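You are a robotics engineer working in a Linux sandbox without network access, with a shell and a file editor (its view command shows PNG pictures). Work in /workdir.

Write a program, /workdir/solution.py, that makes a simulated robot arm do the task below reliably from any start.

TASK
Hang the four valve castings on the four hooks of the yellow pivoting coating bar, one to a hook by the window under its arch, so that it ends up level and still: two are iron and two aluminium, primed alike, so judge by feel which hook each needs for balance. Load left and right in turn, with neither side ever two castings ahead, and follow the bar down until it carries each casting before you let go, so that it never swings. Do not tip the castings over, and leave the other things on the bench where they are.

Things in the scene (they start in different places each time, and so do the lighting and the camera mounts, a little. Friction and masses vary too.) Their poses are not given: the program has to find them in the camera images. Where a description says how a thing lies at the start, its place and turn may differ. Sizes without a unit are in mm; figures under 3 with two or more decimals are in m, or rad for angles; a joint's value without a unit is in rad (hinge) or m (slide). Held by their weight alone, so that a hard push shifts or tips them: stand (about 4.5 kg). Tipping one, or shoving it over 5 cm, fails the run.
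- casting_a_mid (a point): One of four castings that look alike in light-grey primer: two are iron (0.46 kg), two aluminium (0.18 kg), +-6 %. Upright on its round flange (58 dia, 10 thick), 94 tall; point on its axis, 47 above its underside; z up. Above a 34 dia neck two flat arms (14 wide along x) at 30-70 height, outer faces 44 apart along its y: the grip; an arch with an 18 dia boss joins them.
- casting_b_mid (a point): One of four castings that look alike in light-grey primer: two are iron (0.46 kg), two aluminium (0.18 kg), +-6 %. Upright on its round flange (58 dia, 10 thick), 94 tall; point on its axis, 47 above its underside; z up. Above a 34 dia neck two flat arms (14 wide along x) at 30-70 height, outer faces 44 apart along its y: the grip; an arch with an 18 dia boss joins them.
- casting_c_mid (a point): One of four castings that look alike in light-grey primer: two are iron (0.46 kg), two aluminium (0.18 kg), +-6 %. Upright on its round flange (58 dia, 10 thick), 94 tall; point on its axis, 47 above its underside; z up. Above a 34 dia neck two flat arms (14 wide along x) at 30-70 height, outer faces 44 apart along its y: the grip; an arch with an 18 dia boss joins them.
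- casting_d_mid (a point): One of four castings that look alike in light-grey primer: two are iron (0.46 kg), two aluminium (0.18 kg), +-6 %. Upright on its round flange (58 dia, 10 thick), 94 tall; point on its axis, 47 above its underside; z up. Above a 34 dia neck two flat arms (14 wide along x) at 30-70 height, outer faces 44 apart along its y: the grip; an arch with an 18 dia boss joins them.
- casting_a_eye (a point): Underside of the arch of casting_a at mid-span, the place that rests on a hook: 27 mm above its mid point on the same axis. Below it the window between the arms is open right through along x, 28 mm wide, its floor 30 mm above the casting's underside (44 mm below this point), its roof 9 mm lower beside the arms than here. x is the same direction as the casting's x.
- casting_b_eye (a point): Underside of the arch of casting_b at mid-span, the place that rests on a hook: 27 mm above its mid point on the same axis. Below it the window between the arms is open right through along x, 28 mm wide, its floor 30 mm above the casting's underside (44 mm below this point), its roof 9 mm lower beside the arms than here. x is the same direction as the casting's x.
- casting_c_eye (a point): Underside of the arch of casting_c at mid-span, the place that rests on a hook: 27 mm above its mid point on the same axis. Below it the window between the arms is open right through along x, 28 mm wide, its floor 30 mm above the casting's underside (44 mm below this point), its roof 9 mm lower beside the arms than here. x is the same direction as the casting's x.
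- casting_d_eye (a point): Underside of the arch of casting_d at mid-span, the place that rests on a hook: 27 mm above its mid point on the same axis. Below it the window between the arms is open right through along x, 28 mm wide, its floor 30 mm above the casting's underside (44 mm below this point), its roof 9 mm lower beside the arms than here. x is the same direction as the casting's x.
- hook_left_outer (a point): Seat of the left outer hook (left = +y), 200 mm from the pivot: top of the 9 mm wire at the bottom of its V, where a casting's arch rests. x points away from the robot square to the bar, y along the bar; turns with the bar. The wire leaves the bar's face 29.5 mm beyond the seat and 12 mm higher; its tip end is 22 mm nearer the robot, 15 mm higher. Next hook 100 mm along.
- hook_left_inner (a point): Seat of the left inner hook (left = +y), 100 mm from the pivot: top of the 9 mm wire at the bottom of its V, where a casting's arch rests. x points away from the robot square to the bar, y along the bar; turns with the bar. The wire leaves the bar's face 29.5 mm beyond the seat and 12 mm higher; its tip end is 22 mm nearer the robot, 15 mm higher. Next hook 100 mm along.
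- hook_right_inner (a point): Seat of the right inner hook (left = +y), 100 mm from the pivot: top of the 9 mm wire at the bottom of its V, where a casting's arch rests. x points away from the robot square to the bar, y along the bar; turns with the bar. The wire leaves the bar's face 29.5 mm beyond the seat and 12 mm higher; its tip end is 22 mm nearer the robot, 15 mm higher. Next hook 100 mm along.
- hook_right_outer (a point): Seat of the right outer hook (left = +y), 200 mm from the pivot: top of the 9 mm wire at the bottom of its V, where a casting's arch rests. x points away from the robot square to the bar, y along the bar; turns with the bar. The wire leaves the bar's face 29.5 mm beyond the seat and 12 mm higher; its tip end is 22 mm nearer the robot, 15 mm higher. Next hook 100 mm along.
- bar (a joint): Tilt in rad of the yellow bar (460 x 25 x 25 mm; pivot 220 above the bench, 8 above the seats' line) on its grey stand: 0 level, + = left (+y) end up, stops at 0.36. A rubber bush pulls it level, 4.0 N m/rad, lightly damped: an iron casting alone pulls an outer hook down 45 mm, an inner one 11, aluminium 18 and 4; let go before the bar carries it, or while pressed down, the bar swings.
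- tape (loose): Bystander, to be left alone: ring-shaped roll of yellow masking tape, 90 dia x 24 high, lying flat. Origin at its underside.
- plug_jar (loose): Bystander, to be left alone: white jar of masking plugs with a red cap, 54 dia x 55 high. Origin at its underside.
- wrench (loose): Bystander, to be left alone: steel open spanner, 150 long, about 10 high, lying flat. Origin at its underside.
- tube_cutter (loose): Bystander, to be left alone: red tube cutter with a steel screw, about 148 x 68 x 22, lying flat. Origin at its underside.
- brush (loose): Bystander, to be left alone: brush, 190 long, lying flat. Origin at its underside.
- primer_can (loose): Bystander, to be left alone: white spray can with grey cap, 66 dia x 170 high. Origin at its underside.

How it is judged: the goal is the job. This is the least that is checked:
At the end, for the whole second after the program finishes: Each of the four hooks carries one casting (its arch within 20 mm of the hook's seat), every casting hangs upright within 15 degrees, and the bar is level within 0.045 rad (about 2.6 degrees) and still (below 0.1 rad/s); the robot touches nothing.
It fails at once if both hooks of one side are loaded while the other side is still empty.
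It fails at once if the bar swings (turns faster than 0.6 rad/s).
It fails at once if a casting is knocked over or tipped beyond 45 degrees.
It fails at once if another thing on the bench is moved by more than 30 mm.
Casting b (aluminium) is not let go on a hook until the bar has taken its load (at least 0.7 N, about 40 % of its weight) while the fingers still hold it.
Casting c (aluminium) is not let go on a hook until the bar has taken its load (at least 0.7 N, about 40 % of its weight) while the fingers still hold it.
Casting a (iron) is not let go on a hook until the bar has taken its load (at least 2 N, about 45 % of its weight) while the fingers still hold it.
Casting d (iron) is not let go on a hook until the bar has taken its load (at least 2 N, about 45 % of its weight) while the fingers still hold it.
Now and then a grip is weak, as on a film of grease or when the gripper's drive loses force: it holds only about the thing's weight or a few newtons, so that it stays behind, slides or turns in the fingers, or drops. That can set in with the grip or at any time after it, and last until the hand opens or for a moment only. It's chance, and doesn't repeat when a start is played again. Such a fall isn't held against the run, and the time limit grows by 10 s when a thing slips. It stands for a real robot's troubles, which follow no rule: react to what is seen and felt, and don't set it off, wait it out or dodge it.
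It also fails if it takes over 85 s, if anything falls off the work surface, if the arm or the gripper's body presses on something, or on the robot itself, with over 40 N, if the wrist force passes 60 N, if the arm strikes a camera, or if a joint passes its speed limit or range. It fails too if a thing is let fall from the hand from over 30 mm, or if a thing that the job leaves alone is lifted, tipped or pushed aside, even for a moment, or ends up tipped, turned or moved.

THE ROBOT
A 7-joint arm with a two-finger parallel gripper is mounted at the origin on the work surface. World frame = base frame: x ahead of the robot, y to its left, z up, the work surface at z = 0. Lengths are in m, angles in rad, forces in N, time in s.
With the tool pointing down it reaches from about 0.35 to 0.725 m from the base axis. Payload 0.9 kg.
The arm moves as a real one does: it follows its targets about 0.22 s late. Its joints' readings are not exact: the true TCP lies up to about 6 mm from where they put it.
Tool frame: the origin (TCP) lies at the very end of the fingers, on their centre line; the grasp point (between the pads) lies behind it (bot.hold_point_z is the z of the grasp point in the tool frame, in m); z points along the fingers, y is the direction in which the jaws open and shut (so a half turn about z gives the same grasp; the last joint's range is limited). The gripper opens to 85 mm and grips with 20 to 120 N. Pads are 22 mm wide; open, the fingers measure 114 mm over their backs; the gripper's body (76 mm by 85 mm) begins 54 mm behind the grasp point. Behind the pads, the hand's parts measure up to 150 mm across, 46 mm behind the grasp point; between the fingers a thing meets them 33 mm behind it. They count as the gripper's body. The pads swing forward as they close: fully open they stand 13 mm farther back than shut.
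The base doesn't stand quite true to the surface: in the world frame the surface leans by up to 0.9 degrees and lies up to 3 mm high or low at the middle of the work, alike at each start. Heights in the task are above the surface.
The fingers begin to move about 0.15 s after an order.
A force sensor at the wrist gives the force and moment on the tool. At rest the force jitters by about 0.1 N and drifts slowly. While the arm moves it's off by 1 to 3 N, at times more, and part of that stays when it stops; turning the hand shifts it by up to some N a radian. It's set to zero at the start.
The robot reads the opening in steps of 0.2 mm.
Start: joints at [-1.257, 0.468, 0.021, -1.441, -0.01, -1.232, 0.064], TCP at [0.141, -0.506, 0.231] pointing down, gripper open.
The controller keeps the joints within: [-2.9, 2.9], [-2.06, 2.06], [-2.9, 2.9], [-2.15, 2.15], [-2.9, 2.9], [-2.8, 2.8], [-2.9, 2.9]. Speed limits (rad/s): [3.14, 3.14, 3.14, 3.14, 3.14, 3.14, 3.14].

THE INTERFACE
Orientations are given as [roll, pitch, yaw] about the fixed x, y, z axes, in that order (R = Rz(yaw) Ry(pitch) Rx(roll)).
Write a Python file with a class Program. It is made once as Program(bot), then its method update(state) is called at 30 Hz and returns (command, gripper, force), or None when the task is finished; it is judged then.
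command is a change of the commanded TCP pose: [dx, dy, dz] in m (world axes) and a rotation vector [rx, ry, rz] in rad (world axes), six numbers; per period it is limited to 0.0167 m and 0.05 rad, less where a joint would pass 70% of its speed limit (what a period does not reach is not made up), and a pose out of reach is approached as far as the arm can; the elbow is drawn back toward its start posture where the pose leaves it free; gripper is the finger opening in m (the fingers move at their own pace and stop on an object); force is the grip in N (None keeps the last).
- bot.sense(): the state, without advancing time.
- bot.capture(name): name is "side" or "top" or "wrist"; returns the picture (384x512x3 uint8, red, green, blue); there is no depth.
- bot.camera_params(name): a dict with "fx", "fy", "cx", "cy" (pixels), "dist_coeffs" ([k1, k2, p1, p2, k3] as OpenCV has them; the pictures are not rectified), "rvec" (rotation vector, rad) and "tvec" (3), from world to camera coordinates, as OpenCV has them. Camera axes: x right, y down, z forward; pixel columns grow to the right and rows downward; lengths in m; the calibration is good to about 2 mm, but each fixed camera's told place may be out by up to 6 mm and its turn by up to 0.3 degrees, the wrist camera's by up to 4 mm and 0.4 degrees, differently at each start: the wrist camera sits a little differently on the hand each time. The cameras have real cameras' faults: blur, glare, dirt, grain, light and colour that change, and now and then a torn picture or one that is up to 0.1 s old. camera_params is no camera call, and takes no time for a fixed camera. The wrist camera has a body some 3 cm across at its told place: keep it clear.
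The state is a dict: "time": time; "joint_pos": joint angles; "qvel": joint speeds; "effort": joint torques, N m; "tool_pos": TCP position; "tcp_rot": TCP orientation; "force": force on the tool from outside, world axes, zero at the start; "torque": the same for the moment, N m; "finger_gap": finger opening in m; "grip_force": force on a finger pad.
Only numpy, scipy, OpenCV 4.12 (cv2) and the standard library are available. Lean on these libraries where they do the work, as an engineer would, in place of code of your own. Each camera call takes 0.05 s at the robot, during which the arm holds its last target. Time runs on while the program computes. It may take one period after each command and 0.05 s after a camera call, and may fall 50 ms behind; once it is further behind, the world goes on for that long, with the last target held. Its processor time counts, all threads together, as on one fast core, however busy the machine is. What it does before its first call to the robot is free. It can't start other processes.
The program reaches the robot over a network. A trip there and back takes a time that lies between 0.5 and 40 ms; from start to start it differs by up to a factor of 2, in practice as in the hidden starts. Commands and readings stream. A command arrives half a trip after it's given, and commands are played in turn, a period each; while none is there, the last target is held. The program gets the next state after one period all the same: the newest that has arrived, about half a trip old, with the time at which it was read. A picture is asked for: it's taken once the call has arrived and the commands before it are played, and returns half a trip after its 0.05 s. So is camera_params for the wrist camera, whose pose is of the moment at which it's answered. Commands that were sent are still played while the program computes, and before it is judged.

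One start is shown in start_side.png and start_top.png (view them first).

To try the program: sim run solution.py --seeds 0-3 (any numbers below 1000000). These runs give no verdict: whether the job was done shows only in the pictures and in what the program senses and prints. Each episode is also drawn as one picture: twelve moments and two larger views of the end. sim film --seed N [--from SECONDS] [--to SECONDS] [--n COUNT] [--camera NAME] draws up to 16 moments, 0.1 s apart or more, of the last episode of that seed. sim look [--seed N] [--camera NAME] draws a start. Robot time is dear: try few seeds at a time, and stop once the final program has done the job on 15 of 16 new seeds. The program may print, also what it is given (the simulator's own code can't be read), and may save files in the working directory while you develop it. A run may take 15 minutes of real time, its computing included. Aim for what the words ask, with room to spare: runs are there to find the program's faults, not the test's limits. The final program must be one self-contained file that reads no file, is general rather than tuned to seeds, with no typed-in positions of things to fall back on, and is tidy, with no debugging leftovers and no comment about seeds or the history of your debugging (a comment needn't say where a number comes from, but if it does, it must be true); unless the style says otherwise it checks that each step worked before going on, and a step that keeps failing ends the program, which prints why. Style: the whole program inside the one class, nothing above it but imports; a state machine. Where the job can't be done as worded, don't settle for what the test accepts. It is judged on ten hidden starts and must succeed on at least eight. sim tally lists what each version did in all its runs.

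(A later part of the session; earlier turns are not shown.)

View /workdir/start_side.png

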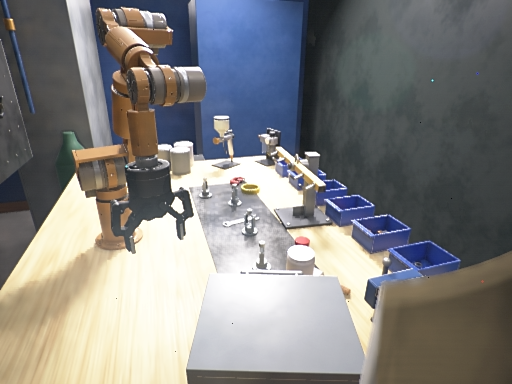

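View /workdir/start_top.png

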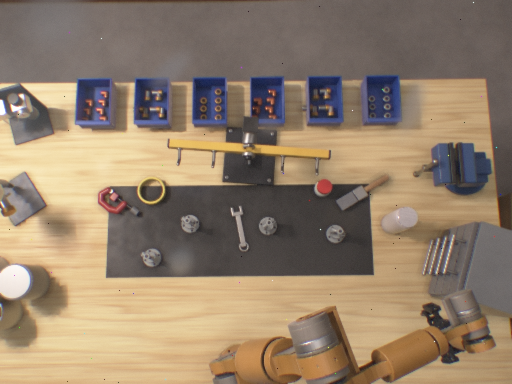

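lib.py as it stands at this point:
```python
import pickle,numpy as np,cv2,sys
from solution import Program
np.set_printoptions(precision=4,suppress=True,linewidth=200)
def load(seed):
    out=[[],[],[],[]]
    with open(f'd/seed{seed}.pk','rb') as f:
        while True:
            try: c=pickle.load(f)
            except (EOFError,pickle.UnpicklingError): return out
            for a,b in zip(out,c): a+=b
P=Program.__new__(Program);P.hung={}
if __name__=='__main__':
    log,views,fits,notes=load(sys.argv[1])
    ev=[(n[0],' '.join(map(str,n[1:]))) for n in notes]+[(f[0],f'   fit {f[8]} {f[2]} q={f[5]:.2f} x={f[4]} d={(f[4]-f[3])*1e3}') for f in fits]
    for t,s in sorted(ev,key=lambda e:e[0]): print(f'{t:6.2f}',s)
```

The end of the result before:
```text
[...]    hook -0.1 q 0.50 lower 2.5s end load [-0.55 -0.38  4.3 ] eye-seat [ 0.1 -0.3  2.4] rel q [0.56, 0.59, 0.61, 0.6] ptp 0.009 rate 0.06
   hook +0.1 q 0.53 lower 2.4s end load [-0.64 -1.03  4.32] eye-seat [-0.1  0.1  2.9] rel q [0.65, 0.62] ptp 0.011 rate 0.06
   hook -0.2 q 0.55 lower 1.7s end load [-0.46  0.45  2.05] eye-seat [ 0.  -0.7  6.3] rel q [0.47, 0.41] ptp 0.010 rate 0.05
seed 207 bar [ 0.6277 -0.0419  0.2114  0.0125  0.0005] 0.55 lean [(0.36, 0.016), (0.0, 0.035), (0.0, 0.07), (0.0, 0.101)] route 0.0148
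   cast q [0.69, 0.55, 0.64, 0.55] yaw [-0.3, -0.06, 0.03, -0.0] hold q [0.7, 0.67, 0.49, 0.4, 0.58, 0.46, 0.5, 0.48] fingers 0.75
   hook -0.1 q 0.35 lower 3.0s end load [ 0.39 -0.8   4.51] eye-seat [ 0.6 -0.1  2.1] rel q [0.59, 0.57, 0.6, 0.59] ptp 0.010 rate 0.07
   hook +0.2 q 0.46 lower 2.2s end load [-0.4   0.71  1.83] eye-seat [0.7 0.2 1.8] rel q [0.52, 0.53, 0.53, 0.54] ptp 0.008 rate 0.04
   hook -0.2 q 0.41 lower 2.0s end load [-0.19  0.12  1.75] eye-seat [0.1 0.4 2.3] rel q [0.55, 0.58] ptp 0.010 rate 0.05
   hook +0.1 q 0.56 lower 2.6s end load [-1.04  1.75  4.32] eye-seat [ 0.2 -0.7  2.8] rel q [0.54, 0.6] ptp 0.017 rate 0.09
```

```bash
cd /workdir; python3 - <<'E'
from lib import *
log=load(206)[0]
for a in (12.5,54.7,59.0):
    print([int(l[0]['grip_force']) for l in log if a-.4<l[0]['time']<a+1.6])
E
sed -n '/motion and touch/,$p' solution.py; python3 -m pyflakes solution.py 2>&1 | head -3; sim run solution.py --seeds 300-307 | grep -v drawn
```

```text
[0, 0, 0, 0, 0, 0, 0, 0, 0, 0, 0, 63, 61, 60, 60, 60, 61, 61, 60, 60, 60, 61, 60, 60, 37, 32, 31, 30, 30, 30, 30, 30, 30, 30, 30, 30, 30, 30, 30, 30, 30, 30, 30, 30, 30, 30, 30, 30, 30, 30, 30, 30, 30]
[0, 0, 0, 0, 0, 0, 0, 0, 0, 0, 0, 0, 0, 0, 0, 0, 0, 63, 62, 62, 62, 62, 61, 62, 60, 38, 33, 31, 30, 29, 28, 27, 27, 26, 26, 25, 25, 25, 25, 27, 30, 30, 31, 31, 31, 31, 31, 31, 31, 31, 31, 31, 31, 31]
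[0, 0, 0, 0, 0, 0, 0, 0, 0, 0, 0, 0, 0, 0, 1, 63, 62, 62, 62, 61, 61, 47, 27, 23, 22, 22, 21, 21, 21, 21, 21, 20, 20, 20, 20, 20, 19, 19, 19, 19, 19, 19, 19, 19, 19, 19, 19, 21, 21, 21, 21, 22]
    # ------------------------------------------------------------------ motion and touch

    def command(self, pose):
        turn = Rotation.from_euler("xyz", pose[3:]) * Rotation.from_euler("xyz", self.pose[3:]).inv()
        change = np.r_[pose[:3] - self.pose[:3], turn.as_rotvec()]
        self.pose = np.array(pose)
        return change, self.opening, self.GRIP

    def wait(self, seconds):
        for _ in range(round(seconds * self.RATE)):
            yield self.command(self.pose)

    def settle(self):
        """Wait for the arm to stop, then take its reading as the commanded pose."""
        yield from self.wait(0.2)
        for _ in range(self.RATE):
            if np.linalg.norm(self.history[-1]["tool_pos"] - self.history[-4]["tool_pos"]) < 0.0007:
                break
            yield self.command(self.pose)
        self.pose = self.measured_pose()

    def glide(self, goal, speed, via=None, guard=20, even=False, watch_grip=False):
        """Move smoothly to a pose at a mean speed. False if it was broken off because the
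        force changed by more than the guard or the grip gave way."""
        path = self.curve(self.pose, np.array(goal), via, 40)
        cost = np.linalg.norm(np.diff(path, axis=0) / np.repeat([speed, 0.7], 3), axis=1)
        along = np.r_[0, np.cumsum(cost + 1e-9)]
        length = np.linalg.norm(np.diff(path[:, :3], axis=0), axis=1).sum()
        t = np.linspace(0, 1, int(self.RATE * max(along[-1], 2.2 * length ** 0.5, 0.2)) + 2)
        pace = np.minimum(np.sin(np.pi * t), 0.35 if even else 0.8) ** 1.5
        progress = np.cumsum(np.nan_to_num(pace))
        poses = np.column_stack([np.interp(progress / progress[-1] * along[-1], along, column)
                                 for column in path.T])
        poses[:-1] += self.LEAD * self.RATE * np.gradient(poses, axis=0)[:-1]
        before = self.force(4)
        for pose in poses[1:]:
            if np.linalg.norm(self.force(2) - before) > guard or watch_grip and not self.gripping():
                yield from self.settle()
                return False
            yield self.command(pose)
        return True

    def travel(self, goal, speed=0.25, watch_grip=False):
        via = self.plan_route(goal) if np.linalg.norm(goal[:3] - self.pose[:3]) > 0.02 else None
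        return (yield from self.glide(goal, speed, via, watch_grip=watch_grip))

    def wait_for_fingers(self):
        yield from self.wait(0.2)
        for _ in range(self.RATE):
            if np.ptp([s["finger_gap"] for s in list(self.history)[-4:]]) < 0.0005:
                break
            yield self.command(self.pose)

    def let_go(self):
        self.opening = self.OPEN
        for _ in range(self.RATE):
            yield self.command(self.pose)
            if self.now["finger_gap"] > self.OPEN - 0.004:
                break

    def gripping(self):
        return 0.040 < self.now["finger_gap"] < 0.049 and self.now["grip_force"] > 0.9 * self.GRIP

    def force(self, periods):
        return np.mean([s["force"] for s in list(self.history)[-periods:]], axis=0)

    def measured_pose(self):
        pose = np.r_[self.now["tool_pos"], self.now["tcp_rot"]]
        pose[3] %= 2 * np.pi
        return pose

    # ------------------------------------------------------------------ geometry

    @staticmethod
    def frame(pose):
        matrix = np.eye(4)
        matrix[:3, :3] = Rotation.from_euler("xyz", pose[3:]).as_matrix()
        matrix[:3, 3] = pose[:3]
        return matrix

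    @staticmethod
    def shift(offset):
        matrix = np.eye(4)
        matrix[:3, 3] = offset
        return matrix

    @staticmethod
    def apply(frame, points):
        return points @ frame[:3, :3].T + frame[:3, 3]

    def upright(self, at):
        return self.frame([*at[:3], 0, 0, at[3]])

    def bar_frame(self, bar):
        return self.frame([*bar[:3], bar[4], 0, bar[3]])

    def sag(self):
        """Tilt that the hung castings give the bar."""
        return -sum(hook * weight for hook, weight in self.hung.items()) / self.BUSH

    def loaded_bar(self):
        return self.bar + [0, 0, 0, 0, self.sag()]

    def seat(self, hook, bar=None):
        bar = self.loaded_bar() if bar is None else bar
        return self.bar_frame(bar)[:3] @ [self.SEAT_X, hook, self.SEAT_Z, 1]

    def over_bar(self, along):
        """Hand pose with the camera right above the bar, where its side faces do not show."""
        place = self.bar_frame(self.bar)[:3] @ [-self.mount[0, 3], along, 0.09, 1]
        return np.r_[place, np.pi, 0, self.bar[3]]

    def hand_for(self, casting):
        """Hand pose that puts the held casting into the given frame."""
        tool = casting @ np.linalg.inv(self.held)
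        roll, pitch, yaw = Rotation.from_matrix(tool[:3, :3]).as_euler("xyz")
        return np.r_[tool[:3, 3], roll % (2 * np.pi), pitch, yaw]

    def grasp_pose(self, lean, standoff=0.0):
        at = self.job["at"]
        pose = np.r_[at[:3] + [0, 0, self.GRIP_HEIGHT], np.pi, -lean, at[3]]
        pose[:3] -= self.frame(pose)[:3, 2] * (standoff + self.bot.hold_point_z)
        return pose

    def hang_pose(self, back, up, depth=0.0):
        """Hand pose with the eye before and above the seat, the hook pressed down by depth."""
        bar = self.seen_bar - [0, 0, 0, 0, depth / self.hook]
        eye = self.upright([*self.seat(self.hook, bar), bar[3]])
        return self.hand_for(eye @ self.shift([-back, 0, up - self.EYE_HEIGHT]))

    # ------------------------------------------------------------------ clearance planning

    @staticmethod
    def curve(start, goal, via, count):
        """Cubic Bezier curve of hand poses."""
        first, second = via or (start + (goal - start) / 3, goal - (goal - start) / 3)
        t = np.linspace(0, 1, count)[:, None]
        return (1 - t) ** 3 * start + 3 * t * (1 - t) * ((1 - t) * first + t * second) + t ** 3 * goal

    def placed(self, frame, balls):
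        """Balls [x, y, z, radius], typed in mm, moved into a frame."""
        balls = np.array(balls) / 1000
        return np.c_[self.apply(frame, balls[:, :3]), balls[:, 3]]

    def casting_balls(self, frame):
        balls = [(22 * np.cos(a), 22 * np.sin(a), 5, 8) for a in np.arange(8) * np.pi / 4]
        balls += [(0, y, z, 9) for y in (-15, 15) for z in (38, 54, 69)]
        return self.placed(frame, balls + [(0, 0, 20, 17), (0, 0, 85, 11)])

    def hand_balls(self):
        balls = [(0, side * y, z, r) for side in (-1, 1)
                 for y, z, r in ((33, -12, 11), (35, -32, 12), (44, -58, 18), (42, -85, 20))]
        balls += [(0, 0, z, 46) for z in (-112, -145, -180, -215, -250)]
        balls = self.placed(np.eye(4), balls + [(50, 0, -142, 15)])
        balls = np.vstack([balls, [*self.mount[:3, 3], 0.02]])
        return balls if self.held is None else np.vstack([balls, self.casting_balls(self.held)])

    def obstacles(self, with_job):
        balls = [(0, y, 0, 16) for y in range(-225, 226, 15)]
        balls += [(-5, 0, z, 24) for z in range(-200, 26, 25)]
        balls += [(x, 1000 * hook, z, 5) for hook in self.HOOKS
                  for x, z in ((-22, -4), (-32, -8), (-42, -12), (-52, -5), (-62, 2))]
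        parts = [self.placed(self.bar_frame(self.loaded_bar()), balls)]
        parts += [self.casting_balls(self.upright([*self.seat(hook) - [0, 0, self.EYE_HEIGHT], self.bar[3]]))
                  for hook in self.hung]
        parts += [self.casting_balls(self.upright(c["at"])) for c in self.standing
                  if with_job or c is not self.job]
        return np.vstack(parts)

    def clearances(self, poses, hand, obstacles):
        """Room left at each pose: to the obstacles, and before the elbow's limit."""
        turns = Rotation.from_euler("xyz", poses[:, 3:]).as_matrix()
        centres = hand[:, :3] @ turns.transpose(0, 2, 1) + poses[:, None, :3]
        gaps = (cdist(centres.reshape(-1, 3), obstacles[:, :3]) - obstacles[:, 3]).min(axis=1)
        gaps = (gaps.reshape(len(poses), -1) - hand[:, 3]).min(axis=1)
        wrists = poses[:, :3] - self.WRIST_TO_TCP * turns[:, :, 2]
        fold = np.linalg.norm(wrists - self.SHOULDER, axis=1) - self.FOLDED_REACH
        return np.minimum(gaps, 4 * fold)

    def plan_lean(self):
        """Least lean of the hand, away from the bar, that leaves room down to the grasp."""
        hand, obstacles = self.hand_balls(), self.obstacles(False)
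        options = []
        for lean in np.arange(0, 0.61, 0.04):
            poses = self.curve(self.grasp_pose(lean, self.HOVER), self.grasp_pose(lean), None, 8)
            room = self.clearances(poses, hand, obstacles).min()
            options.append((min(room, self.MARGIN) - 0.008 * lean, lean, room))
        return max(options)[1:]

    def plan_route(self, goal):
        """Control poses of the tightest curve to the goal that stays clear."""
        hand, obstacles = self.hand_balls(), self.obstacles(self.held is None)
        back = np.r_[-self.bar_frame(self.bar)[:3, 0], 0, 0, 0]
        up = np.array([0, 0, 1, 0, 0, 0])
        top = max(self.pose[2], goal[2], 0.17)
        swing = np.r_[0, 0, 0, goal[3:] - self.pose[3:]]
        best = (-np.inf, None)
        for first, second, rise in sorted(product((0, 0.05, 0.11), (0, 0.05, 0.11), (0, 0.05)), key=sum):
            via = (self.pose + first * back + (top + rise - self.pose[2]) * up + 0.1 * swing,
                   goal + second * back + (top + rise - goal[2]) * up - 0.1 * swing)
            if self.held is not None and goal[2] > self.pose[2]:
                via[1][2] = goal[2]
            room = self.clearances(self.curve(self.pose, goal, via, 22), hand, obstacles)
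            wanted = np.minimum(np.minimum(room[0] + 0.003 * np.arange(22), 1.5 * self.MARGIN),
                                room[-1] + 0.003 * np.arange(22)[::-1])
            score = (room - wanted).min()
            if score > best[0]:
                best = (score, via)
            if score > -0.001:
                break
        return best[1]

    # ------------------------------------------------------------------ cameras

    @staticmethod
    def camera(params):
        to_camera = np.eye(4)
        to_camera[:3, :3] = Rotation.from_rotvec(params["rvec"]).as_matrix()
        to_camera[:3, 3] = params["tvec"]
        return {"frame": np.linalg.inv(to_camera), "k1": params["dist_coeffs"][0],
                "focal": np.array([params["fx"], params["fy"]]),
                "centre": np.array([params["cx"], params["cy"]])}

    def look(self):
        """A wrist picture with the pose it was taken from."""
        picture = self.bot.capture("wrist")
        self.now = self.bot.sense()
        tool = self.frame(self.measured_pose())
        return {**self.lens, "frame": tool @ self.mount, "tool": tool,
                "image": cv2.GaussianBlur(picture.astype(np.float32), (0, 0), 0.7)}

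    @staticmethod
    def project(view, points):
        local = (points - view["frame"][:3, 3]) @ view["frame"][:3, :3]
        flat = local[..., :2] / np.maximum(local[..., 2:], 1e-3)
        return flat * (1 + view["k1"] * (flat ** 2).sum(-1, keepdims=True)) * view["focal"] + view["centre"]

    @staticmethod
    def sample(view, pixels):
        return cv2.remap(view["image"], pixels.astype(np.float32), None, cv2.INTER_LINEAR,
                         borderMode=cv2.BORDER_REPLICATE)

    def plan_view(self, view, height, xs, ys):
        """The picture redrawn on a level grid at a height."""
        grid = np.stack(np.broadcast_arrays(xs[:, None], ys, height), axis=-1)
        return self.sample(view, self.project(view, grid))

    def find_bar(self, view):
        """Rough pose of the bar: a long yellow ridge with the dark stand behind its middle."""
        cell = 0.003
        xs, ys = np.arange(0.45, 0.85, cell), np.arange(-0.45, 0.45, cell)
        rgb = self.plan_view(view, self.PIVOT_HEIGHT + 0.008, xs, ys)
        yellow = (np.minimum(rgb[..., 0], 1.3 * rgb[..., 1]) - rgb[..., 2]) / (rgb.max(axis=2) + 10)
        dark = -np.log(rgb[..., 0] + 30)
        size = yellow.shape[::-1]
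        best = (0.1, None)
        for degrees in np.arange(-30, 30.1, 1.5):
            turn = cv2.getRotationMatrix2D((size[0] / 2, size[1] / 2), degrees, 1)
            strip = cv2.blur(cv2.warpAffine(yellow, turn, size, borderMode=cv2.BORDER_REPLICATE), (1, 5))
            beside = np.maximum(np.roll(strip, 9, axis=0), np.roll(strip, -9, axis=0))
            ridge = np.clip(strip - beside, -0.05, 0.2) + 0.3 * strip
            behind = np.roll(cv2.warpAffine(dark, turn, size, borderMode=cv2.BORDER_REPLICATE), -10, axis=0)
            stand = cv2.blur(behind, (41, 7)) - cv2.blur(behind, (111, 7))
            _, score, _, peak = cv2.minMaxLoc(cv2.blur(ridge, (151, 1), borderType=cv2.BORDER_CONSTANT) + 0.1 * stand)
            if score > best[0]:
                column, row = cv2.invertAffineTransform(turn) @ [*peak, 1]
                best = (score, np.array([xs[0] + row * cell, ys[0] + column * cell,
                                         self.PIVOT_HEIGHT, -np.radians(degrees), 0]))
        return best[1]

    def find_bosses(self, view, height):
        """Places at a height that look like a boss: a bright ring with a dark core."""
        cell = 0.0015
        x, y = view["tool"][:2, 3]
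        xs, ys = np.arange(0.28, 0.62, cell), np.arange(y - 0.24, y + 0.24, cell)
        grey = np.log(self.plan_view(view, height, xs, ys).mean(axis=2) + 30)
        dx, dy = np.mgrid[-9:10, -9:10] * cell
        radius, sector = np.hypot(dx, dy), np.floor(np.arctan2(dy, dx) * 3 / np.pi) % 6

        def mean(mask):
            return cv2.filter2D(grey, -1, mask.astype(np.float32) / mask.sum())

        ring = [mean((radius > 0.0055) & (radius < 0.0085) & (sector == k)) for k in range(6)]
        score = np.minimum(np.min(ring, axis=0) - mean(radius < 0.004),
                           0.08 + 2 * (np.mean(ring, axis=0) - mean((radius > 0.0105) & (radius < 0.013))))
        found = []
        for _ in range(6):
            _, peak, _, (column, row) = cv2.minMaxLoc(score)
            if peak > 0.04:
                found.append((peak, np.array([xs[row], ys[column]])))
            cv2.circle(score, (column, row), 12, -1, -1)
        return found

    def find_castings(self, views):
        """Test boss-like spots, those seen from above first, against the casting's model."""
        floor = self.bar[2] - self.PIVOT_HEIGHT + 0.003
< truncated lines 300-330 >
... 10), 3.1, 8, -1) for a in angles])
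        score = sum(np.minimum(self.profiles(v, holes, self.shift(place), 0.5)[3].max(axis=1), 0.2)
                    for v in views).reshape(-1, 8)
        quarter = np.sort(score, axis=1)[:, :5].sum(axis=1).reshape(4, -1).sum(axis=0)
        yaw = angles[quarter.argmax()] - np.pi / 4
        ahead = 0.5 * np.arctan2(place[1], place[0])
        options = [(turn - ahead + np.pi / 2) % np.pi - np.pi / 2 + ahead for turn in (yaw, yaw + np.pi / 2)]
        return self.search(views, self.casting_edges, lambda turn: self.upright([*place, turn]), options, 1, False)

    def find_again(self, view, frame, gripped):
        """Fit a casting that may have slid or turned from a frame: new frame, quality, distance."""
        def place(x):
            return frame @ self.shift([0, 0, self.GRIP_HEIGHT]) @ self.frame(x) @ self.shift([0, 0, -self.GRIP_HEIGHT])

        def model(eye):
            return self.casting_edges(eye, gripped)

        def refine(start, reaches):
            return self.fit([view], model, place, start, [0.003, 0.002, 0.003, 0.01, 0.03, 0.03], reaches)

        x, quality = refine(np.zeros(6), (10, 5, 2))
        slides = [np.array([0, x[1], -drop, 0, turn, 0])
                  for drop, turn in product(np.arange(-0.004, 0.025, 0.002), np.arange(-0.24, 0.25, 0.04))]
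        slid, better = refine(self.search([view], model, place, slides, 3), (5, 2))
        if better > 1.12 * quality:
            x, quality = slid, better
        return place(x), quality, np.linalg.norm(x[:3]) + 0.03 * np.linalg.norm(x[3:])

    def measure_hold(self):
        """Update where the casting sits in the hand. Returns how far it has moved (inf: lost)."""
        for _ in range(2):
            self.view = self.look()
            frame, quality, moved = self.find_again(self.view, self.view["tool"] @ self.held, True)
            if quality > 0.2:
                self.held = np.linalg.inv(self.view["tool"]) @ frame
                return moved
            yield from self.wait(0.1)
        return np.inf

    def measure_bar(self, views, rough):
        """Fit the empty bar. Hooks and ends settle its place lengthwise, however rough that was."""
        across = np.r_[self.bar_frame(rough)[:3, 0], 0, 0]
        grid = product(np.arange(-0.03, 0.031, 0.003), np.arange(-0.06, 0.061, 0.015))
        bar = self.search(views, self.side_edges, self.bar_frame,
                          [rough + step * across + [0, 0, 0, turn, 0] for step, turn in grid], 4)
        bar, _ = self.fit(views, self.side_edges, self.bar_frame, bar, [0.003, 1e-4, 0.001, 0.01, 1e-4], (6, 3))
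        along = np.r_[self.bar_frame(bar)[:3, 1], 0, 0]
        bar = self.search(views, self.hook_edges, self.bar_frame,
                          [bar + step * along for step in np.arange(-0.15, 0.15, 0.002)], 2)
        return self.fit_bar(views, bar, 0.006, 0.012)

    def measure_tilt(self, view, bar):
        bar, quality = self.fit([view], self.bar_edges, self.bar_frame, bar, [1e-5] * 4 + [0.03], (8, 4, 2))
        return bar[4], quality

    def fit_bar(self, views, guess, level_range, height_range):
        """Search around the guess, one direction at a time, then fit. The search keeps the
        fit from taking highlights or a shaded face for the outline."""
        across, along, _ = self.bar_frame(guess)[:3, :3].T
        eye = np.mean([v["frame"][:3, 3] for v in views], axis=0)
        mid = (eye - guess[:3]) @ along
        ray = eye - guess[:3] - mid * along + 0.0125 * across
        moves = [np.r_[level_range * across, 0, 0],
                 np.r_[mid * across, 1, 0] * 2 * level_range,
                 np.r_[level_range * along, 0, 0],
                 np.r_[height_range * ray / ray[2], 0, 0]]
        x = guess
        for scale, reach in ((1, 2), (0.5, 1)):
            for move in moves:
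                steps = np.linspace(-scale, scale, 19)
                x = self.search(views, self.bar_edges, self.bar_frame,
                                [x + step * move for step in sorted(steps, key=abs)], reach)
        spread = [0.002, 0.002, 0.3 * height_range, 0.01, 0.001]
        return self.fit(views, self.bar_edges, self.bar_frame, x, spread, (4, 2))

    # ------------------------------------------------------------------ edge models and fitting
    # A row of an edge model is: point (3), direction along the edge (3), direction to its
    # inner side (3), kind (+1 bright inside, -1 dark inside, 2 yellow inside, 0 any contrast).

    @staticmethod
    def line(start, end, count, kind=0, inward=(0, 0, 0)):
        along = np.subtract(end, start)
        rest = np.r_[along / np.linalg.norm(along), inward, kind]
        return np.hstack([np.linspace(start, end, count) / 1000, np.tile(rest, (count, 1))])

    @staticmethod
    def ring(centre, radius, count, kind):
        angle = np.arange(count) * 2 * np.pi / count
        out = np.column_stack([np.cos(angle), np.sin(angle), np.zeros(count)])
        along = out[:, [1, 0, 2]] * [-1, 1, 0]
        return np.hstack([(centre + radius * out) / 1000, along, -out, np.full((count, 1), kind)])

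    def finger_edges(self):
        """Outline of the fully open pads in the tool frame."""
        edges = []
        for side in (-1, 1):
            y = 42.85 * side
            edges += [self.line((-8, y, -13), (8, y, -13), 10, -1, (0, side, 0)),
                      self.line((10, y + 1.5 * side, -13), (10, y + 6 * side, -13), 8, -1, (-1, 0, 0)),
                      self.line((-10, y, -16), (-10, y, -38), 10, -1, (1, 0, 0))]
        return np.vstack(edges)

    def casting_edges(self, eye, gripped=False):
        """Edges of a casting that can be seen from the eye point."""
        edges = [self.ring((0, 0, 94), 8.7, 20, 1), self.ring((0, 0, 94), 4.9, 16, -1),
                 self.ring((0, 0, 10), 28.7, 56, 1)]
        for i, j in product((-1, 1), repeat=2):
            edges += [self.ring((16.1 * i, 16.1 * j, 10), 3.1, 10, -1),
                      self.line((7 * i, 22 * j, 36), (7 * i, 22 * j, 68), 8),
                      self.line((7 * i, 14 * j, 38), (7 * i, 14 * j, 60), 4)]
        edges = np.vstack(edges)
        rays = eye - edges[:, :3]
        rays /= np.linalg.norm(rays, axis=1, keepdims=True)
        x, y, z = np.abs(1000 * edges[:, None, :3] + rays[:, None] * np.arange(2, 100, 3)[:, None]).T
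        radius = np.hypot(x, y)
        solid = (radius < 17.5) & (z < 30)
        solid |= (x < 6.8) & (y > 14.2) & (y < 21.8) & (z < 69.8)
        solid |= (x < 6.8) & (y < 21) & (np.abs(z - 81 + 0.65 * y) < 7)
        solid |= (radius < 9.5) & (z > 76) & (z < 93.8)
        if gripped:
            solid |= (x < 12) & (y > 22.2) & (z > 44)
        return edges[~solid.any(axis=0)]

    def bar_edges(self, eye):
        return np.vstack([self.side_edges(eye), self.hook_edges(eye)])

    def side_edges(self, eye):
        """The bar's long edges that can be seen from the eye point."""
        edges = []
        for side, face in product((-1, 1), repeat=2):
            heights = (11.6, -11.6) if face * eye[0] > 0.025 else (11.6,)
            edges += [self.line((12.3 * face, 30 * side, z), (12.3 * face, 222 * side, z), 24, 2, (-face, 0, 0))
                      for z in heights]
        return np.vstack(edges)

    def hook_edges(self, eye):
        """The bar's ends and its empty hooks: all that tells a place along it."""
        edges = [self.line((-9, 229 * side, 12), (9, 229 * side, 12), 10, 2, (0, -side, 0)) for side in (-1, 1)]
        for hook in set(self.HOOKS) - set(self.hung):
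            y = 1000 * hook
            wire = np.array([(-18, y, -2.7), (-42, y, -12.5), (-60, y, 0)])
            for start, end in zip(wire, wire[1:]):
                aside = np.cross(end - start, 1000 * eye - start)
                aside *= 4.4 / np.linalg.norm(aside)
                edges += [self.line(start + aside, end + aside, 8), self.line(start - aside, end - aside, 8)]
            edges.append(self.line((-42, y - 2.5, -8), (-42, y + 2.5, -8), 5))
        return np.vstack(edges)

    def profiles(self, view, edges, frame, reach):
        """Contrast across each model edge, up to reach pixels to either side."""
        pixels, ahead, inner = (self.project(view, self.apply(frame, edges[:, :3] + 1e-4 * step))
                                for step in (0, edges[:, 3:6], edges[:, 6:9]))
        normals = (ahead - pixels)[:, ::-1] * [-1, 1]
        normals /= np.linalg.norm(normals, axis=1, keepdims=True) + 1e-12
        normals[((inner - pixels) * normals).sum(axis=1) < 0] *= -1
        steps = np.arange(-reach - 0.5, reach + 0.51, 0.5)
        rgb = self.sample(view, pixels[:, None] + steps[:, None] * normals[:, None])
        slope = (rgb[:, 2:] - rgb[:, :-2]) / (rgb.mean(axis=(1, 2), keepdims=True) + 30)
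        kind = edges[:, 9:]
        contrast = np.select([kind == 0, kind == 2],
                             [np.sqrt((slope ** 2).mean(axis=2)), slope @ [0.7, 0.7, -1.4]],
                             slope.mean(axis=2) * kind)
        inside = ((pixels > 3) & (pixels < np.array(view["image"].shape[1::-1]) - 4)).all(axis=1)
        return pixels, normals, steps[1:-1], np.maximum(contrast, 0) * inside[:, None], inside

    def search(self, views, model, place, candidates, reach, rigid=True):
        """The candidate whose edges the pictures bear out best. Unless rigid, what is hidden
        is worked out for each candidate afresh."""
        frames = [place(x) for x in candidates]
        scores = np.zeros(len(frames))
        for view in views:
            edges = None
            for k, frame in enumerate(frames):
                if edges is None or not rigid:
                    edges = model(self.apply(np.linalg.inv(frame), view["frame"][:3, 3]))
                _, _, _, contrast, inside = self.profiles(view, edges, frame, reach)
                scores[k] += (np.tanh(contrast.max(axis=1) / 0.15) - 0.3)[inside].sum()
        return candidates[scores.argmax()]

    def fit(self, views, model, place, guess, spread, reaches):
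        """Fit the parameters of place(x) so that the model's edges lie on the pictures' edges.

        Returns them with a quality: the contrast-weighted share of edge points that match.
        """
        x = guess = np.array(guess, float)
        models = [model(self.apply(np.linalg.inv(place(x)), v["frame"][:3, 3])) for v in views]
        for reach in reaches:
            matches, weights, visible = [], [], 0
            for view, edges in zip(views, models):
                pixels, normals, steps, contrast, inside = self.profiles(view, edges, place(x), reach)
                peak = (contrast * (1 - 0.5 * (steps / (reach + 1)) ** 2))[:, 1:-1].argmax(axis=1) + 1
                left, top, right = (contrast[np.arange(len(peak)), peak + k] for k in (-1, 0, 1))
                offset = steps[peak] + 0.25 * (left - right) / np.minimum(left - 2 * top + right, -1e-6)
                good = (top > 0.03) & (top >= left) & (top >= right)
                matches.append((view, edges[good, :3], (pixels + offset[:, None] * normals)[good], normals[good]))
                weights.append(np.sqrt(np.minimum(top[good] / 0.2, 1)))
                visible += inside.sum()
            weights = np.concatenate(weights)

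            def misses(x):
                frame = place(x)
                return np.concatenate([((self.project(v, self.apply(frame, points)) - seen) * normal).sum(axis=1)
                                       for v, points, seen, normal in matches])

            def residuals(x):
                miss = misses(x)
                return np.r_[weights * miss / (1 + (miss / max(reach / 4, 0.5)) ** 2) ** 0.4, (x - guess) / spread]

            x = least_squares(residuals, x, x_scale=spread, method="lm", ftol=1e-3, max_nfev=60).x
        return x, weights[np.abs(misses(x)) < 1].sum() / max(visible, 1)
seed 300: ran (58.21 s, 1.48 s of it while the program computed)
  peaks (forces smoothed over 0.04 s; joint_speed as a share of its limit): {'wrist_N': 26.3, 'joint_speed': 0.49}
  printed:
    11.4 s: 4.72 N, iron
    22.9 s: 1.90 N, aluminium
    34.7 s: 1.82 N, aluminium
    46.7 s: 4.53 N, iron
    56.9 s: four castings hung, bar still at -0.015 rad
seed 301: ran (61.63 s, 1.77 s of it while the program computed)
  peaks (forces smoothed over 0.04 s; joint_speed as a share of its limit): {'wrist_N': 27.99, 'joint_speed': 0.41}
  printed:
    12.3 s: 1.93 N, aluminium
    24.9 s: 4.40 N, iron
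    37.4 s: 4.83 N, iron
    50.0 s: 1.88 N, aluminium
    60.3 s: four castings hung, bar still at 0.013 rad
seed 302: ran (72.73 s, 2.97 s of it while the program computed)
  peaks (forces smoothed over 0.04 s; joint_speed as a share of its limit): {'wrist_N': 26.82, 'joint_speed': 0.52}
  printed:
    6.6 s: not all castings found upright
    17.3 s: weak grip
    21.7 s: 1.65 N, aluminium
    32.7 s: weak grip
    37.1 s: 4.52 N, iron
    49.2 s: 4.76 N, iron
    61.6 s: 1.69 N, aluminium
    71.4 s: four castings hung, bar still at 0.007 rad
seed 303: ran (63.53 s, 1.73 s of it while the program computed)
  peaks (forces smoothed over 0.04 s; joint_speed as a share of its limit): {'wrist_N': 19.32, 'joint_speed': 0.44}
  printed:
    12.3 s: 4.39 N, iron
    24.2 s: 4.18 N, iron
    36.7 s: 1.77 N, aluminium
    48.4 s: weak grip
    52.8 s: 1.89 N, aluminium
    62.2 s: four castings hung, bar still at 0.009 rad
seed 304: ran (65.28 s, 1.81 s of it while the program computed)
  peaks (forces smoothed over 0.04 s; joint_speed as a share of its limit): {'wrist_N': 29.37, 'joint_speed': 0.36}
  printed:
    11.8 s: 4.86 N, iron
    24.3 s: 4.65 N, iron
    37.0 s: 2.08 N, aluminium
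    49.2 s: weak grip
    54.3 s: 1.74 N, aluminium
    64.0 s: four castings hung, bar still at -0.017 rad
seed 305: ran (64.39 s, 1.91 s of it while the program computed)
  peaks (forces smoothed over 0.04 s; joint_speed as a share of its limit): {'wrist_N': 18.15, 'joint_speed': 0.36}
  printed:
    11.3 s: 4.30 N, iron
    23.5 s: 4.97 N, iron
    36.1 s: weak grip
    41.8 s: 1.86 N, aluminium
    53.8 s: 1.85 N, aluminium
    63.1 s: four castings hung, bar still at -0.000 rad
seed 306: ran (70.28 s, 2.01 s of it while the program computed)
  peaks (forces smoothed over 0.04 s; joint_speed as a share of its limit): {'wrist_N': 22.32, 'joint_speed': 0.44}
  printed:
    11.8 s: 4.89 N, iron
    23.7 s: 1.70 N, aluminium
    36.7 s: 4.81 N, iron
    44.9 s: 1.74 N, aluminium
    47.5 s: carry interrupted
    58.7 s: 4.64 N, iron
    69.0 s: four castings hung, bar still at -0.009 rad
seed 307: ran (64.76 s, 1.78 s of it while the program computed)
  peaks (forces smoothed over 0.04 s; joint_speed as a share of its limit): {'wrist_N': 17.14, 'joint_speed': 0.44}
  printed:
    10.9 s: 4.39 N, iron
    22.5 s: 1.83 N, aluminium
    33.6 s: 4.73 N, iron
    41.5 s: 2.10 N, aluminium
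    53.9 s: 4.78 N, iron
    63.4 s: four castings hung, bar still at 0.014 rad
8 run
```

```bash
cd /workdir; sim run solution.py --seeds 308-315 | grep -v drawn; sim tally | tail -8; python3 - <<'E'
import cv2,glob,os,numpy as np
ims=[]
for s in range(300,316):
    f=max(glob.glob(f'pics/film_*_{s}.png'),key=os.path.getmtime);im=cv2.imread(f);h=im.shape[0]
    a=np.hstack([im[h-450:h-110,:600],im[h-340:h-0,690:1130][:340]]);a=cv2.resize(a,None,fx=.62,fy=.62,interpolation=cv2.INTER_AREA);cv2.putText(a,str(s),(5,200),0,.6,(0,255,0),2);ims.append(a)
ims+=[0*ims[0]]*2
cv2.imwrite('m.png',np.vstack([np.hstack(ims[i:i+3]) for i in range(0,18,3)]))
E
```

View /workdir/m.png

```text
seed 308: ran (58.95 s, 1.47 s of it while the program computed)
  peaks (forces smoothed over 0.04 s; joint_speed as a share of its limit): {'wrist_N': 22.55, 'joint_speed': 0.48}
  printed:
    11.5 s: 1.93 N, aluminium
    22.8 s: weak grip
    27.1 s: 4.51 N, iron
    39.5 s: 1.78 N, aluminium
    48.2 s: grasp missed
    51.3 s: grasp missed
    54.4 s: grasp missed
    57.5 s: grasp missed
    stopped with 2 castings hung: grasp missed
seed 309: ran (58.13 s, 1.84 s of it while the program computed)
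  peaks (forces smoothed over 0.04 s; joint_speed as a share of its limit): {'wrist_N': 25.77, 'joint_speed': 0.36}
  printed:
    11.8 s: 4.70 N, iron
    23.6 s: 1.90 N, aluminium
    34.7 s: 2.03 N, aluminium
    47.2 s: 4.73 N, iron
    56.8 s: four castings hung, bar still at -0.004 rad
seed 310: ran (60.18 s, 1.77 s of it while the program computed)
  peaks (forces smoothed over 0.04 s; joint_speed as a share of its limit): {'wrist_N': 25.49, 'joint_speed': 0.33}
  printed:
    12.2 s: 4.30 N, iron
    13.0 s: carry interrupted
    24.9 s: 2.13 N, aluminium
    36.4 s: 2.09 N, aluminium
    48.5 s: 4.49 N, iron
    58.9 s: four castings hung, bar still at -0.007 rad
seed 311: ran (58.22 s, 1.79 s of it while the program computed)
  peaks (forces smoothed over 0.04 s; joint_speed as a share of its limit): {'wrist_N': 29.47, 'joint_speed': 0.38}
  printed:
    11.3 s: 1.81 N, aluminium
    23.0 s: 4.74 N, iron
    35.4 s: 4.51 N, iron
    47.9 s: 1.95 N, aluminium
    56.9 s: four castings hung, bar still at 0.004 rad
seed 312: ran (58.85 s, 1.71 s of it while the program computed)
  peaks (forces smoothed over 0.04 s; joint_speed as a share of its limit): {'wrist_N': 27.81, 'joint_speed': 0.42}
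  printed:
    11.9 s: 1.97 N, aluminium
    23.1 s: 1.97 N, aluminium
    34.7 s: 4.37 N, iron
    47.4 s: 4.58 N, iron
    57.5 s: four castings hung, bar still at 0.009 rad
seed 313: ran (64.35 s, 1.93 s of it while the program computed)
  peaks (forces smoothed over 0.04 s; joint_speed as a share of its limit): {'wrist_N': 23.71, 'joint_speed': 0.34}
  printed:
    12.4 s: 1.91 N, aluminium
    24.1 s: weak grip
    28.4 s: 1.73 N, aluminium
    40.9 s: 4.60 N, iron
    53.5 s: 4.35 N, iron
    63.0 s: four castings hung, bar still at -0.000 rad
seed 314: ran (68.0 s, 2.0 s of it while the program computed)
  peaks (forces smoothed over 0.04 s; joint_speed as a share of its limit): {'wrist_N': 34.18, 'joint_speed': 0.28}
  printed:
    12.4 s: 4.53 N, iron
    24.5 s: 1.86 N, aluminium
    36.4 s: 4.61 N, iron
    44.1 s: 1.92 N, aluminium
    56.5 s: 4.65 N, iron
    66.7 s: four castings hung, bar still at 0.017 rad
seed 315: ran (62.87 s, 1.81 s of it while the program computed)
  peaks (forces smoothed over 0.04 s; joint_speed as a share of its limit): {'wrist_N': 25.09, 'joint_speed': 0.45}
  printed:
    11.8 s: 4.60 N, iron
    23.6 s: 1.75 N, aluminium
    34.8 s: 2.00 N, aluminium
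    47.2 s: weak grip
    51.4 s: 4.71 N, iron
    61.5 s: four castings hung, bar still at -0.002 rad
8 run
version 4, probe2.py: 1 runs, on seeds 2; peak wrist force 1 N, highest fall 0 mm, largest shift of a thing to be left alone 0 mm
version 5, dev.py: 1 runs, on seeds 2; peak wrist force 60 N, highest fall 0 mm, largest shift of a thing to be left alone 0 mm
version 6, dev.py: 4 runs, on seeds 0-3; peak wrist force 26 N, highest fall 0 mm, largest shift of a thing to be left alone 0 mm
version 7, dev.py: 4 runs, on seeds 0-1,4,6; peak wrist force 30 N, highest fall 0 mm, largest shift of a thing to be left alone 0 mm
version 8, dev.py: 8 runs, on seeds 0,5-7,11,116,120,125; peak wrist force 27 N, highest fall 0 mm, largest shift of a thing to be left alone 0 mm
version 9, dev.py: 8 runs, on seeds 0,11,200-205; peak wrist force 31 N, highest fall 0 mm, largest shift of a thing to be left alone 0 mm
version 10, dev.py: 2 runs, on seeds 206-207; peak wrist force 25 N, highest fall 0 mm, largest shift of a thing to be left alone 0 mm
version 11, solution.py as it stands: 16 runs, on seeds 300-315; peak wrist force 34 N, highest fall 0 mm, largest shift of a thing to be left alone 0 mm
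```

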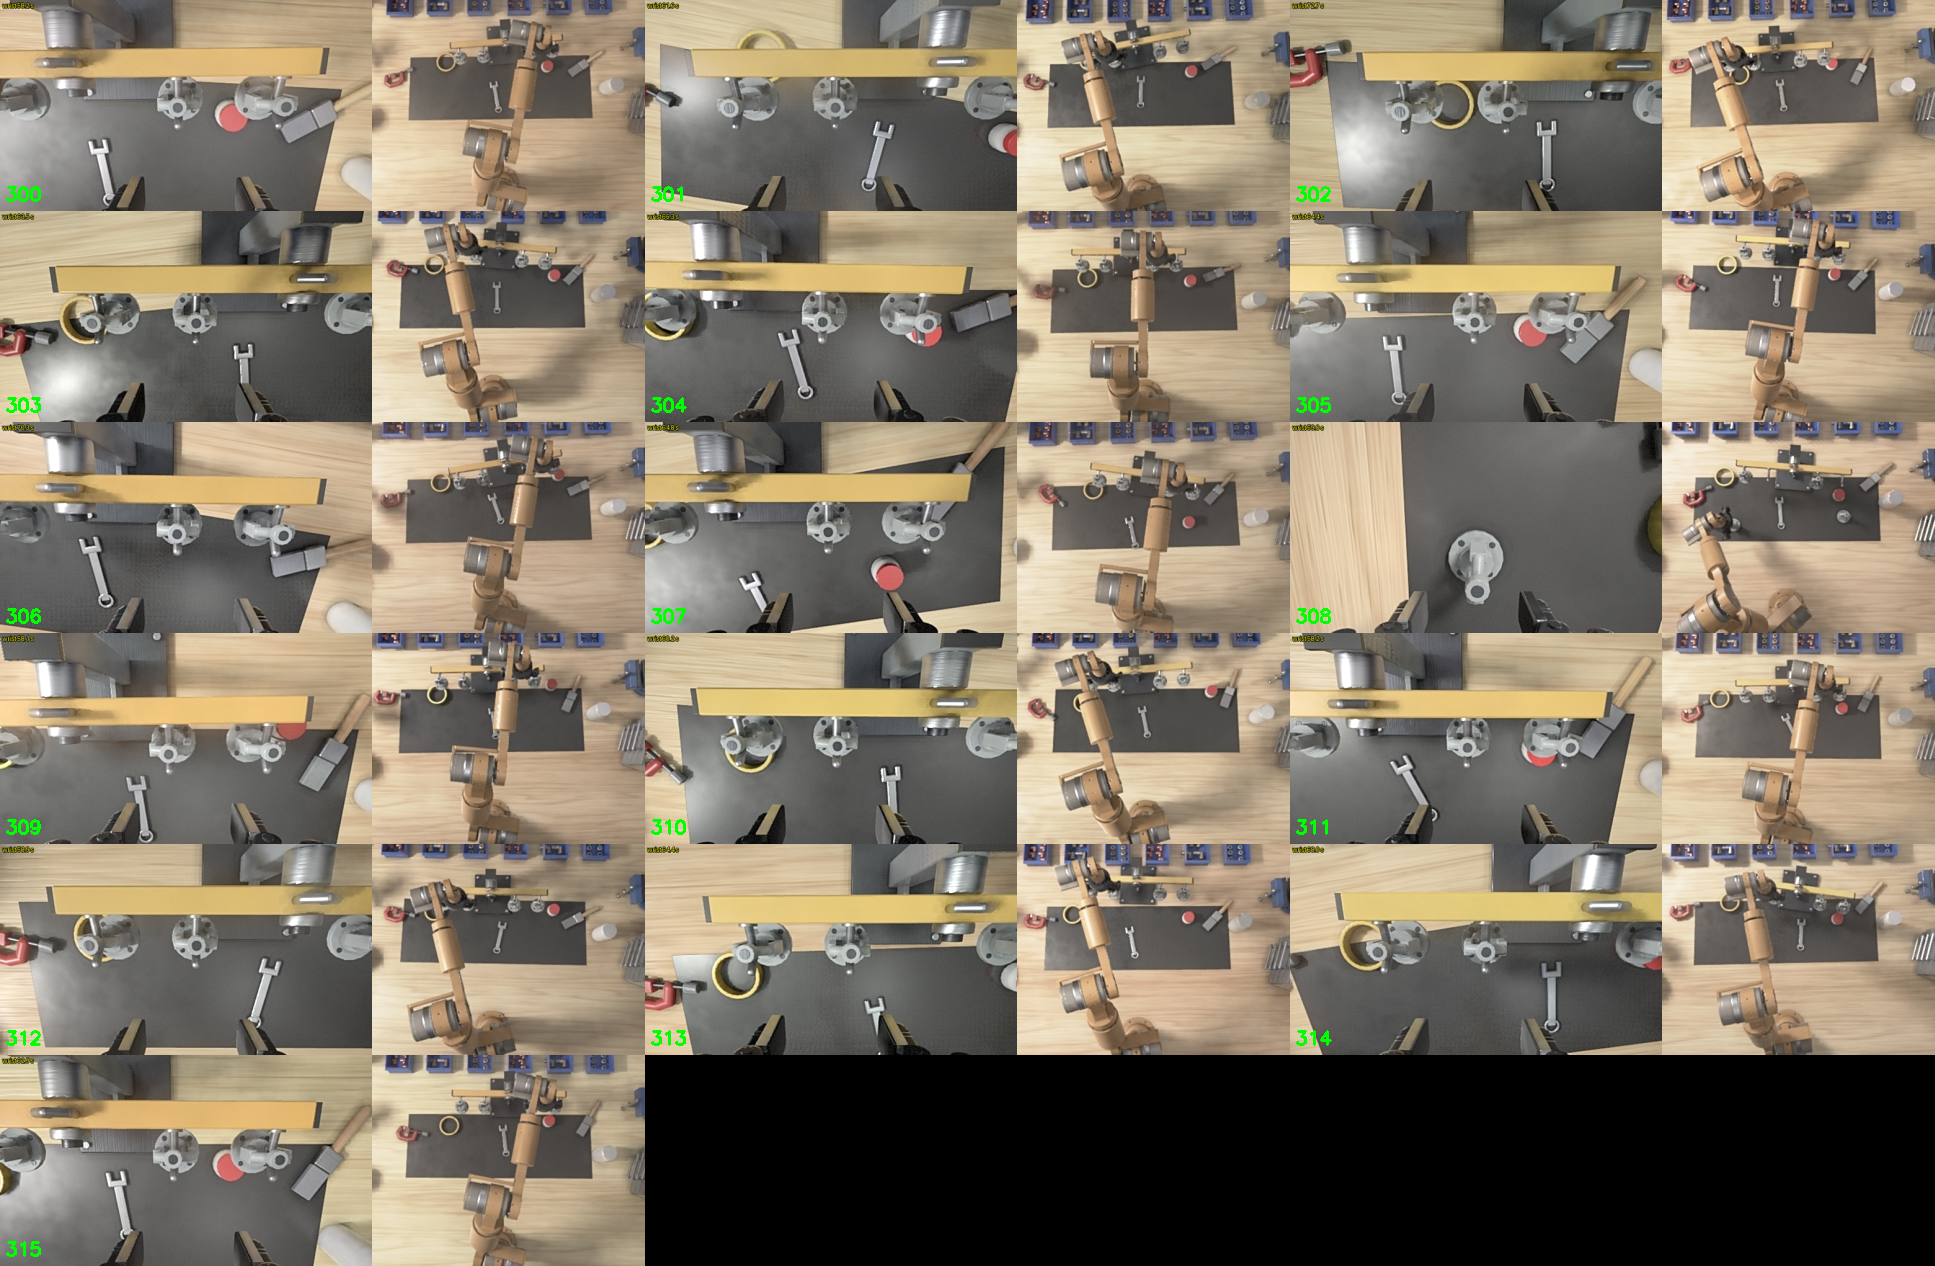

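```bash
cd /workdir; f=$(sim film --seed 308 --from 45.5 --to 49 --n 8 --camera wrist | grep -o '/workdir/[^ ]*png' | head -1); cp $f m.png; sim tally | tail -1
```

View /workdir/m.png

```text
version 11, solution.py as it stands: 16 runs, on seeds 300-315; peak wrist force 34 N, highest fall 0 mm, largest shift of a thing to be left alone 0 mm
```

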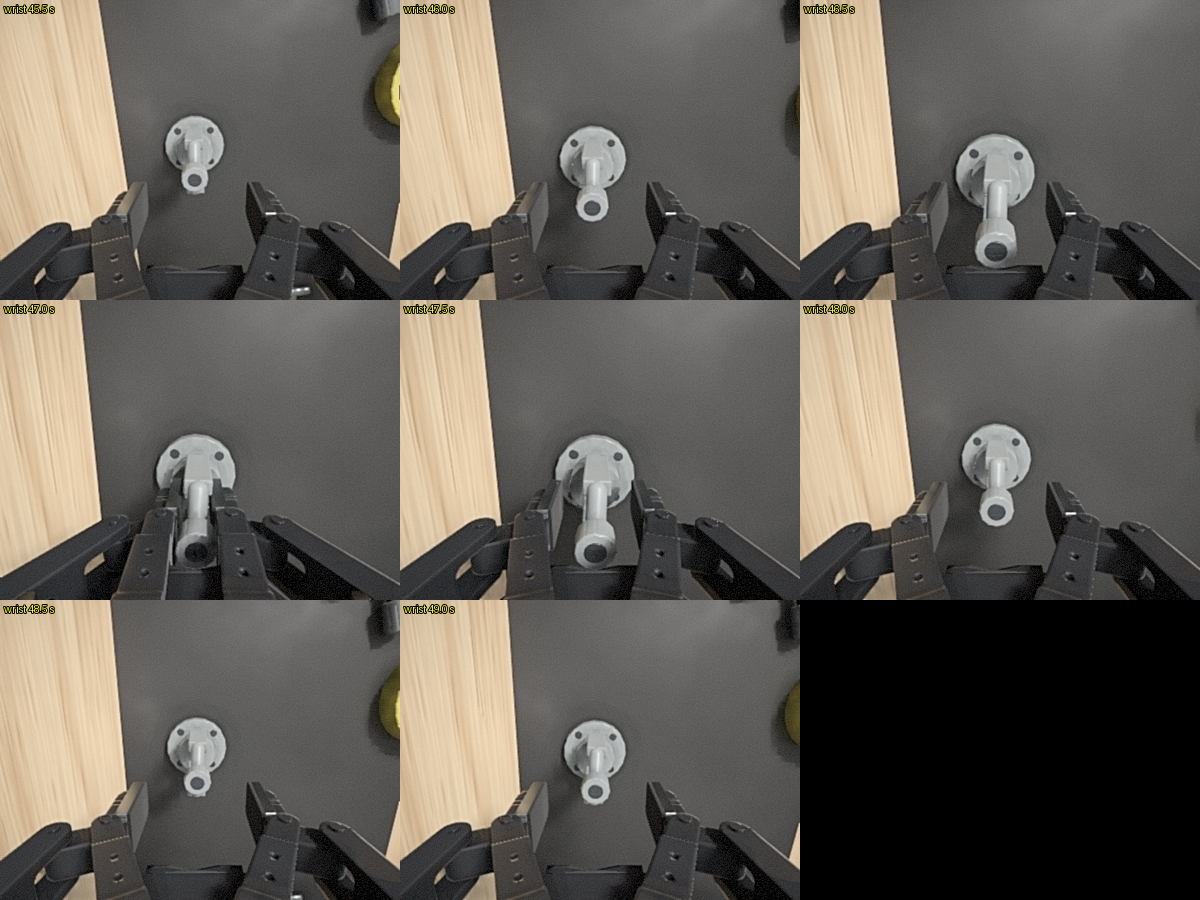

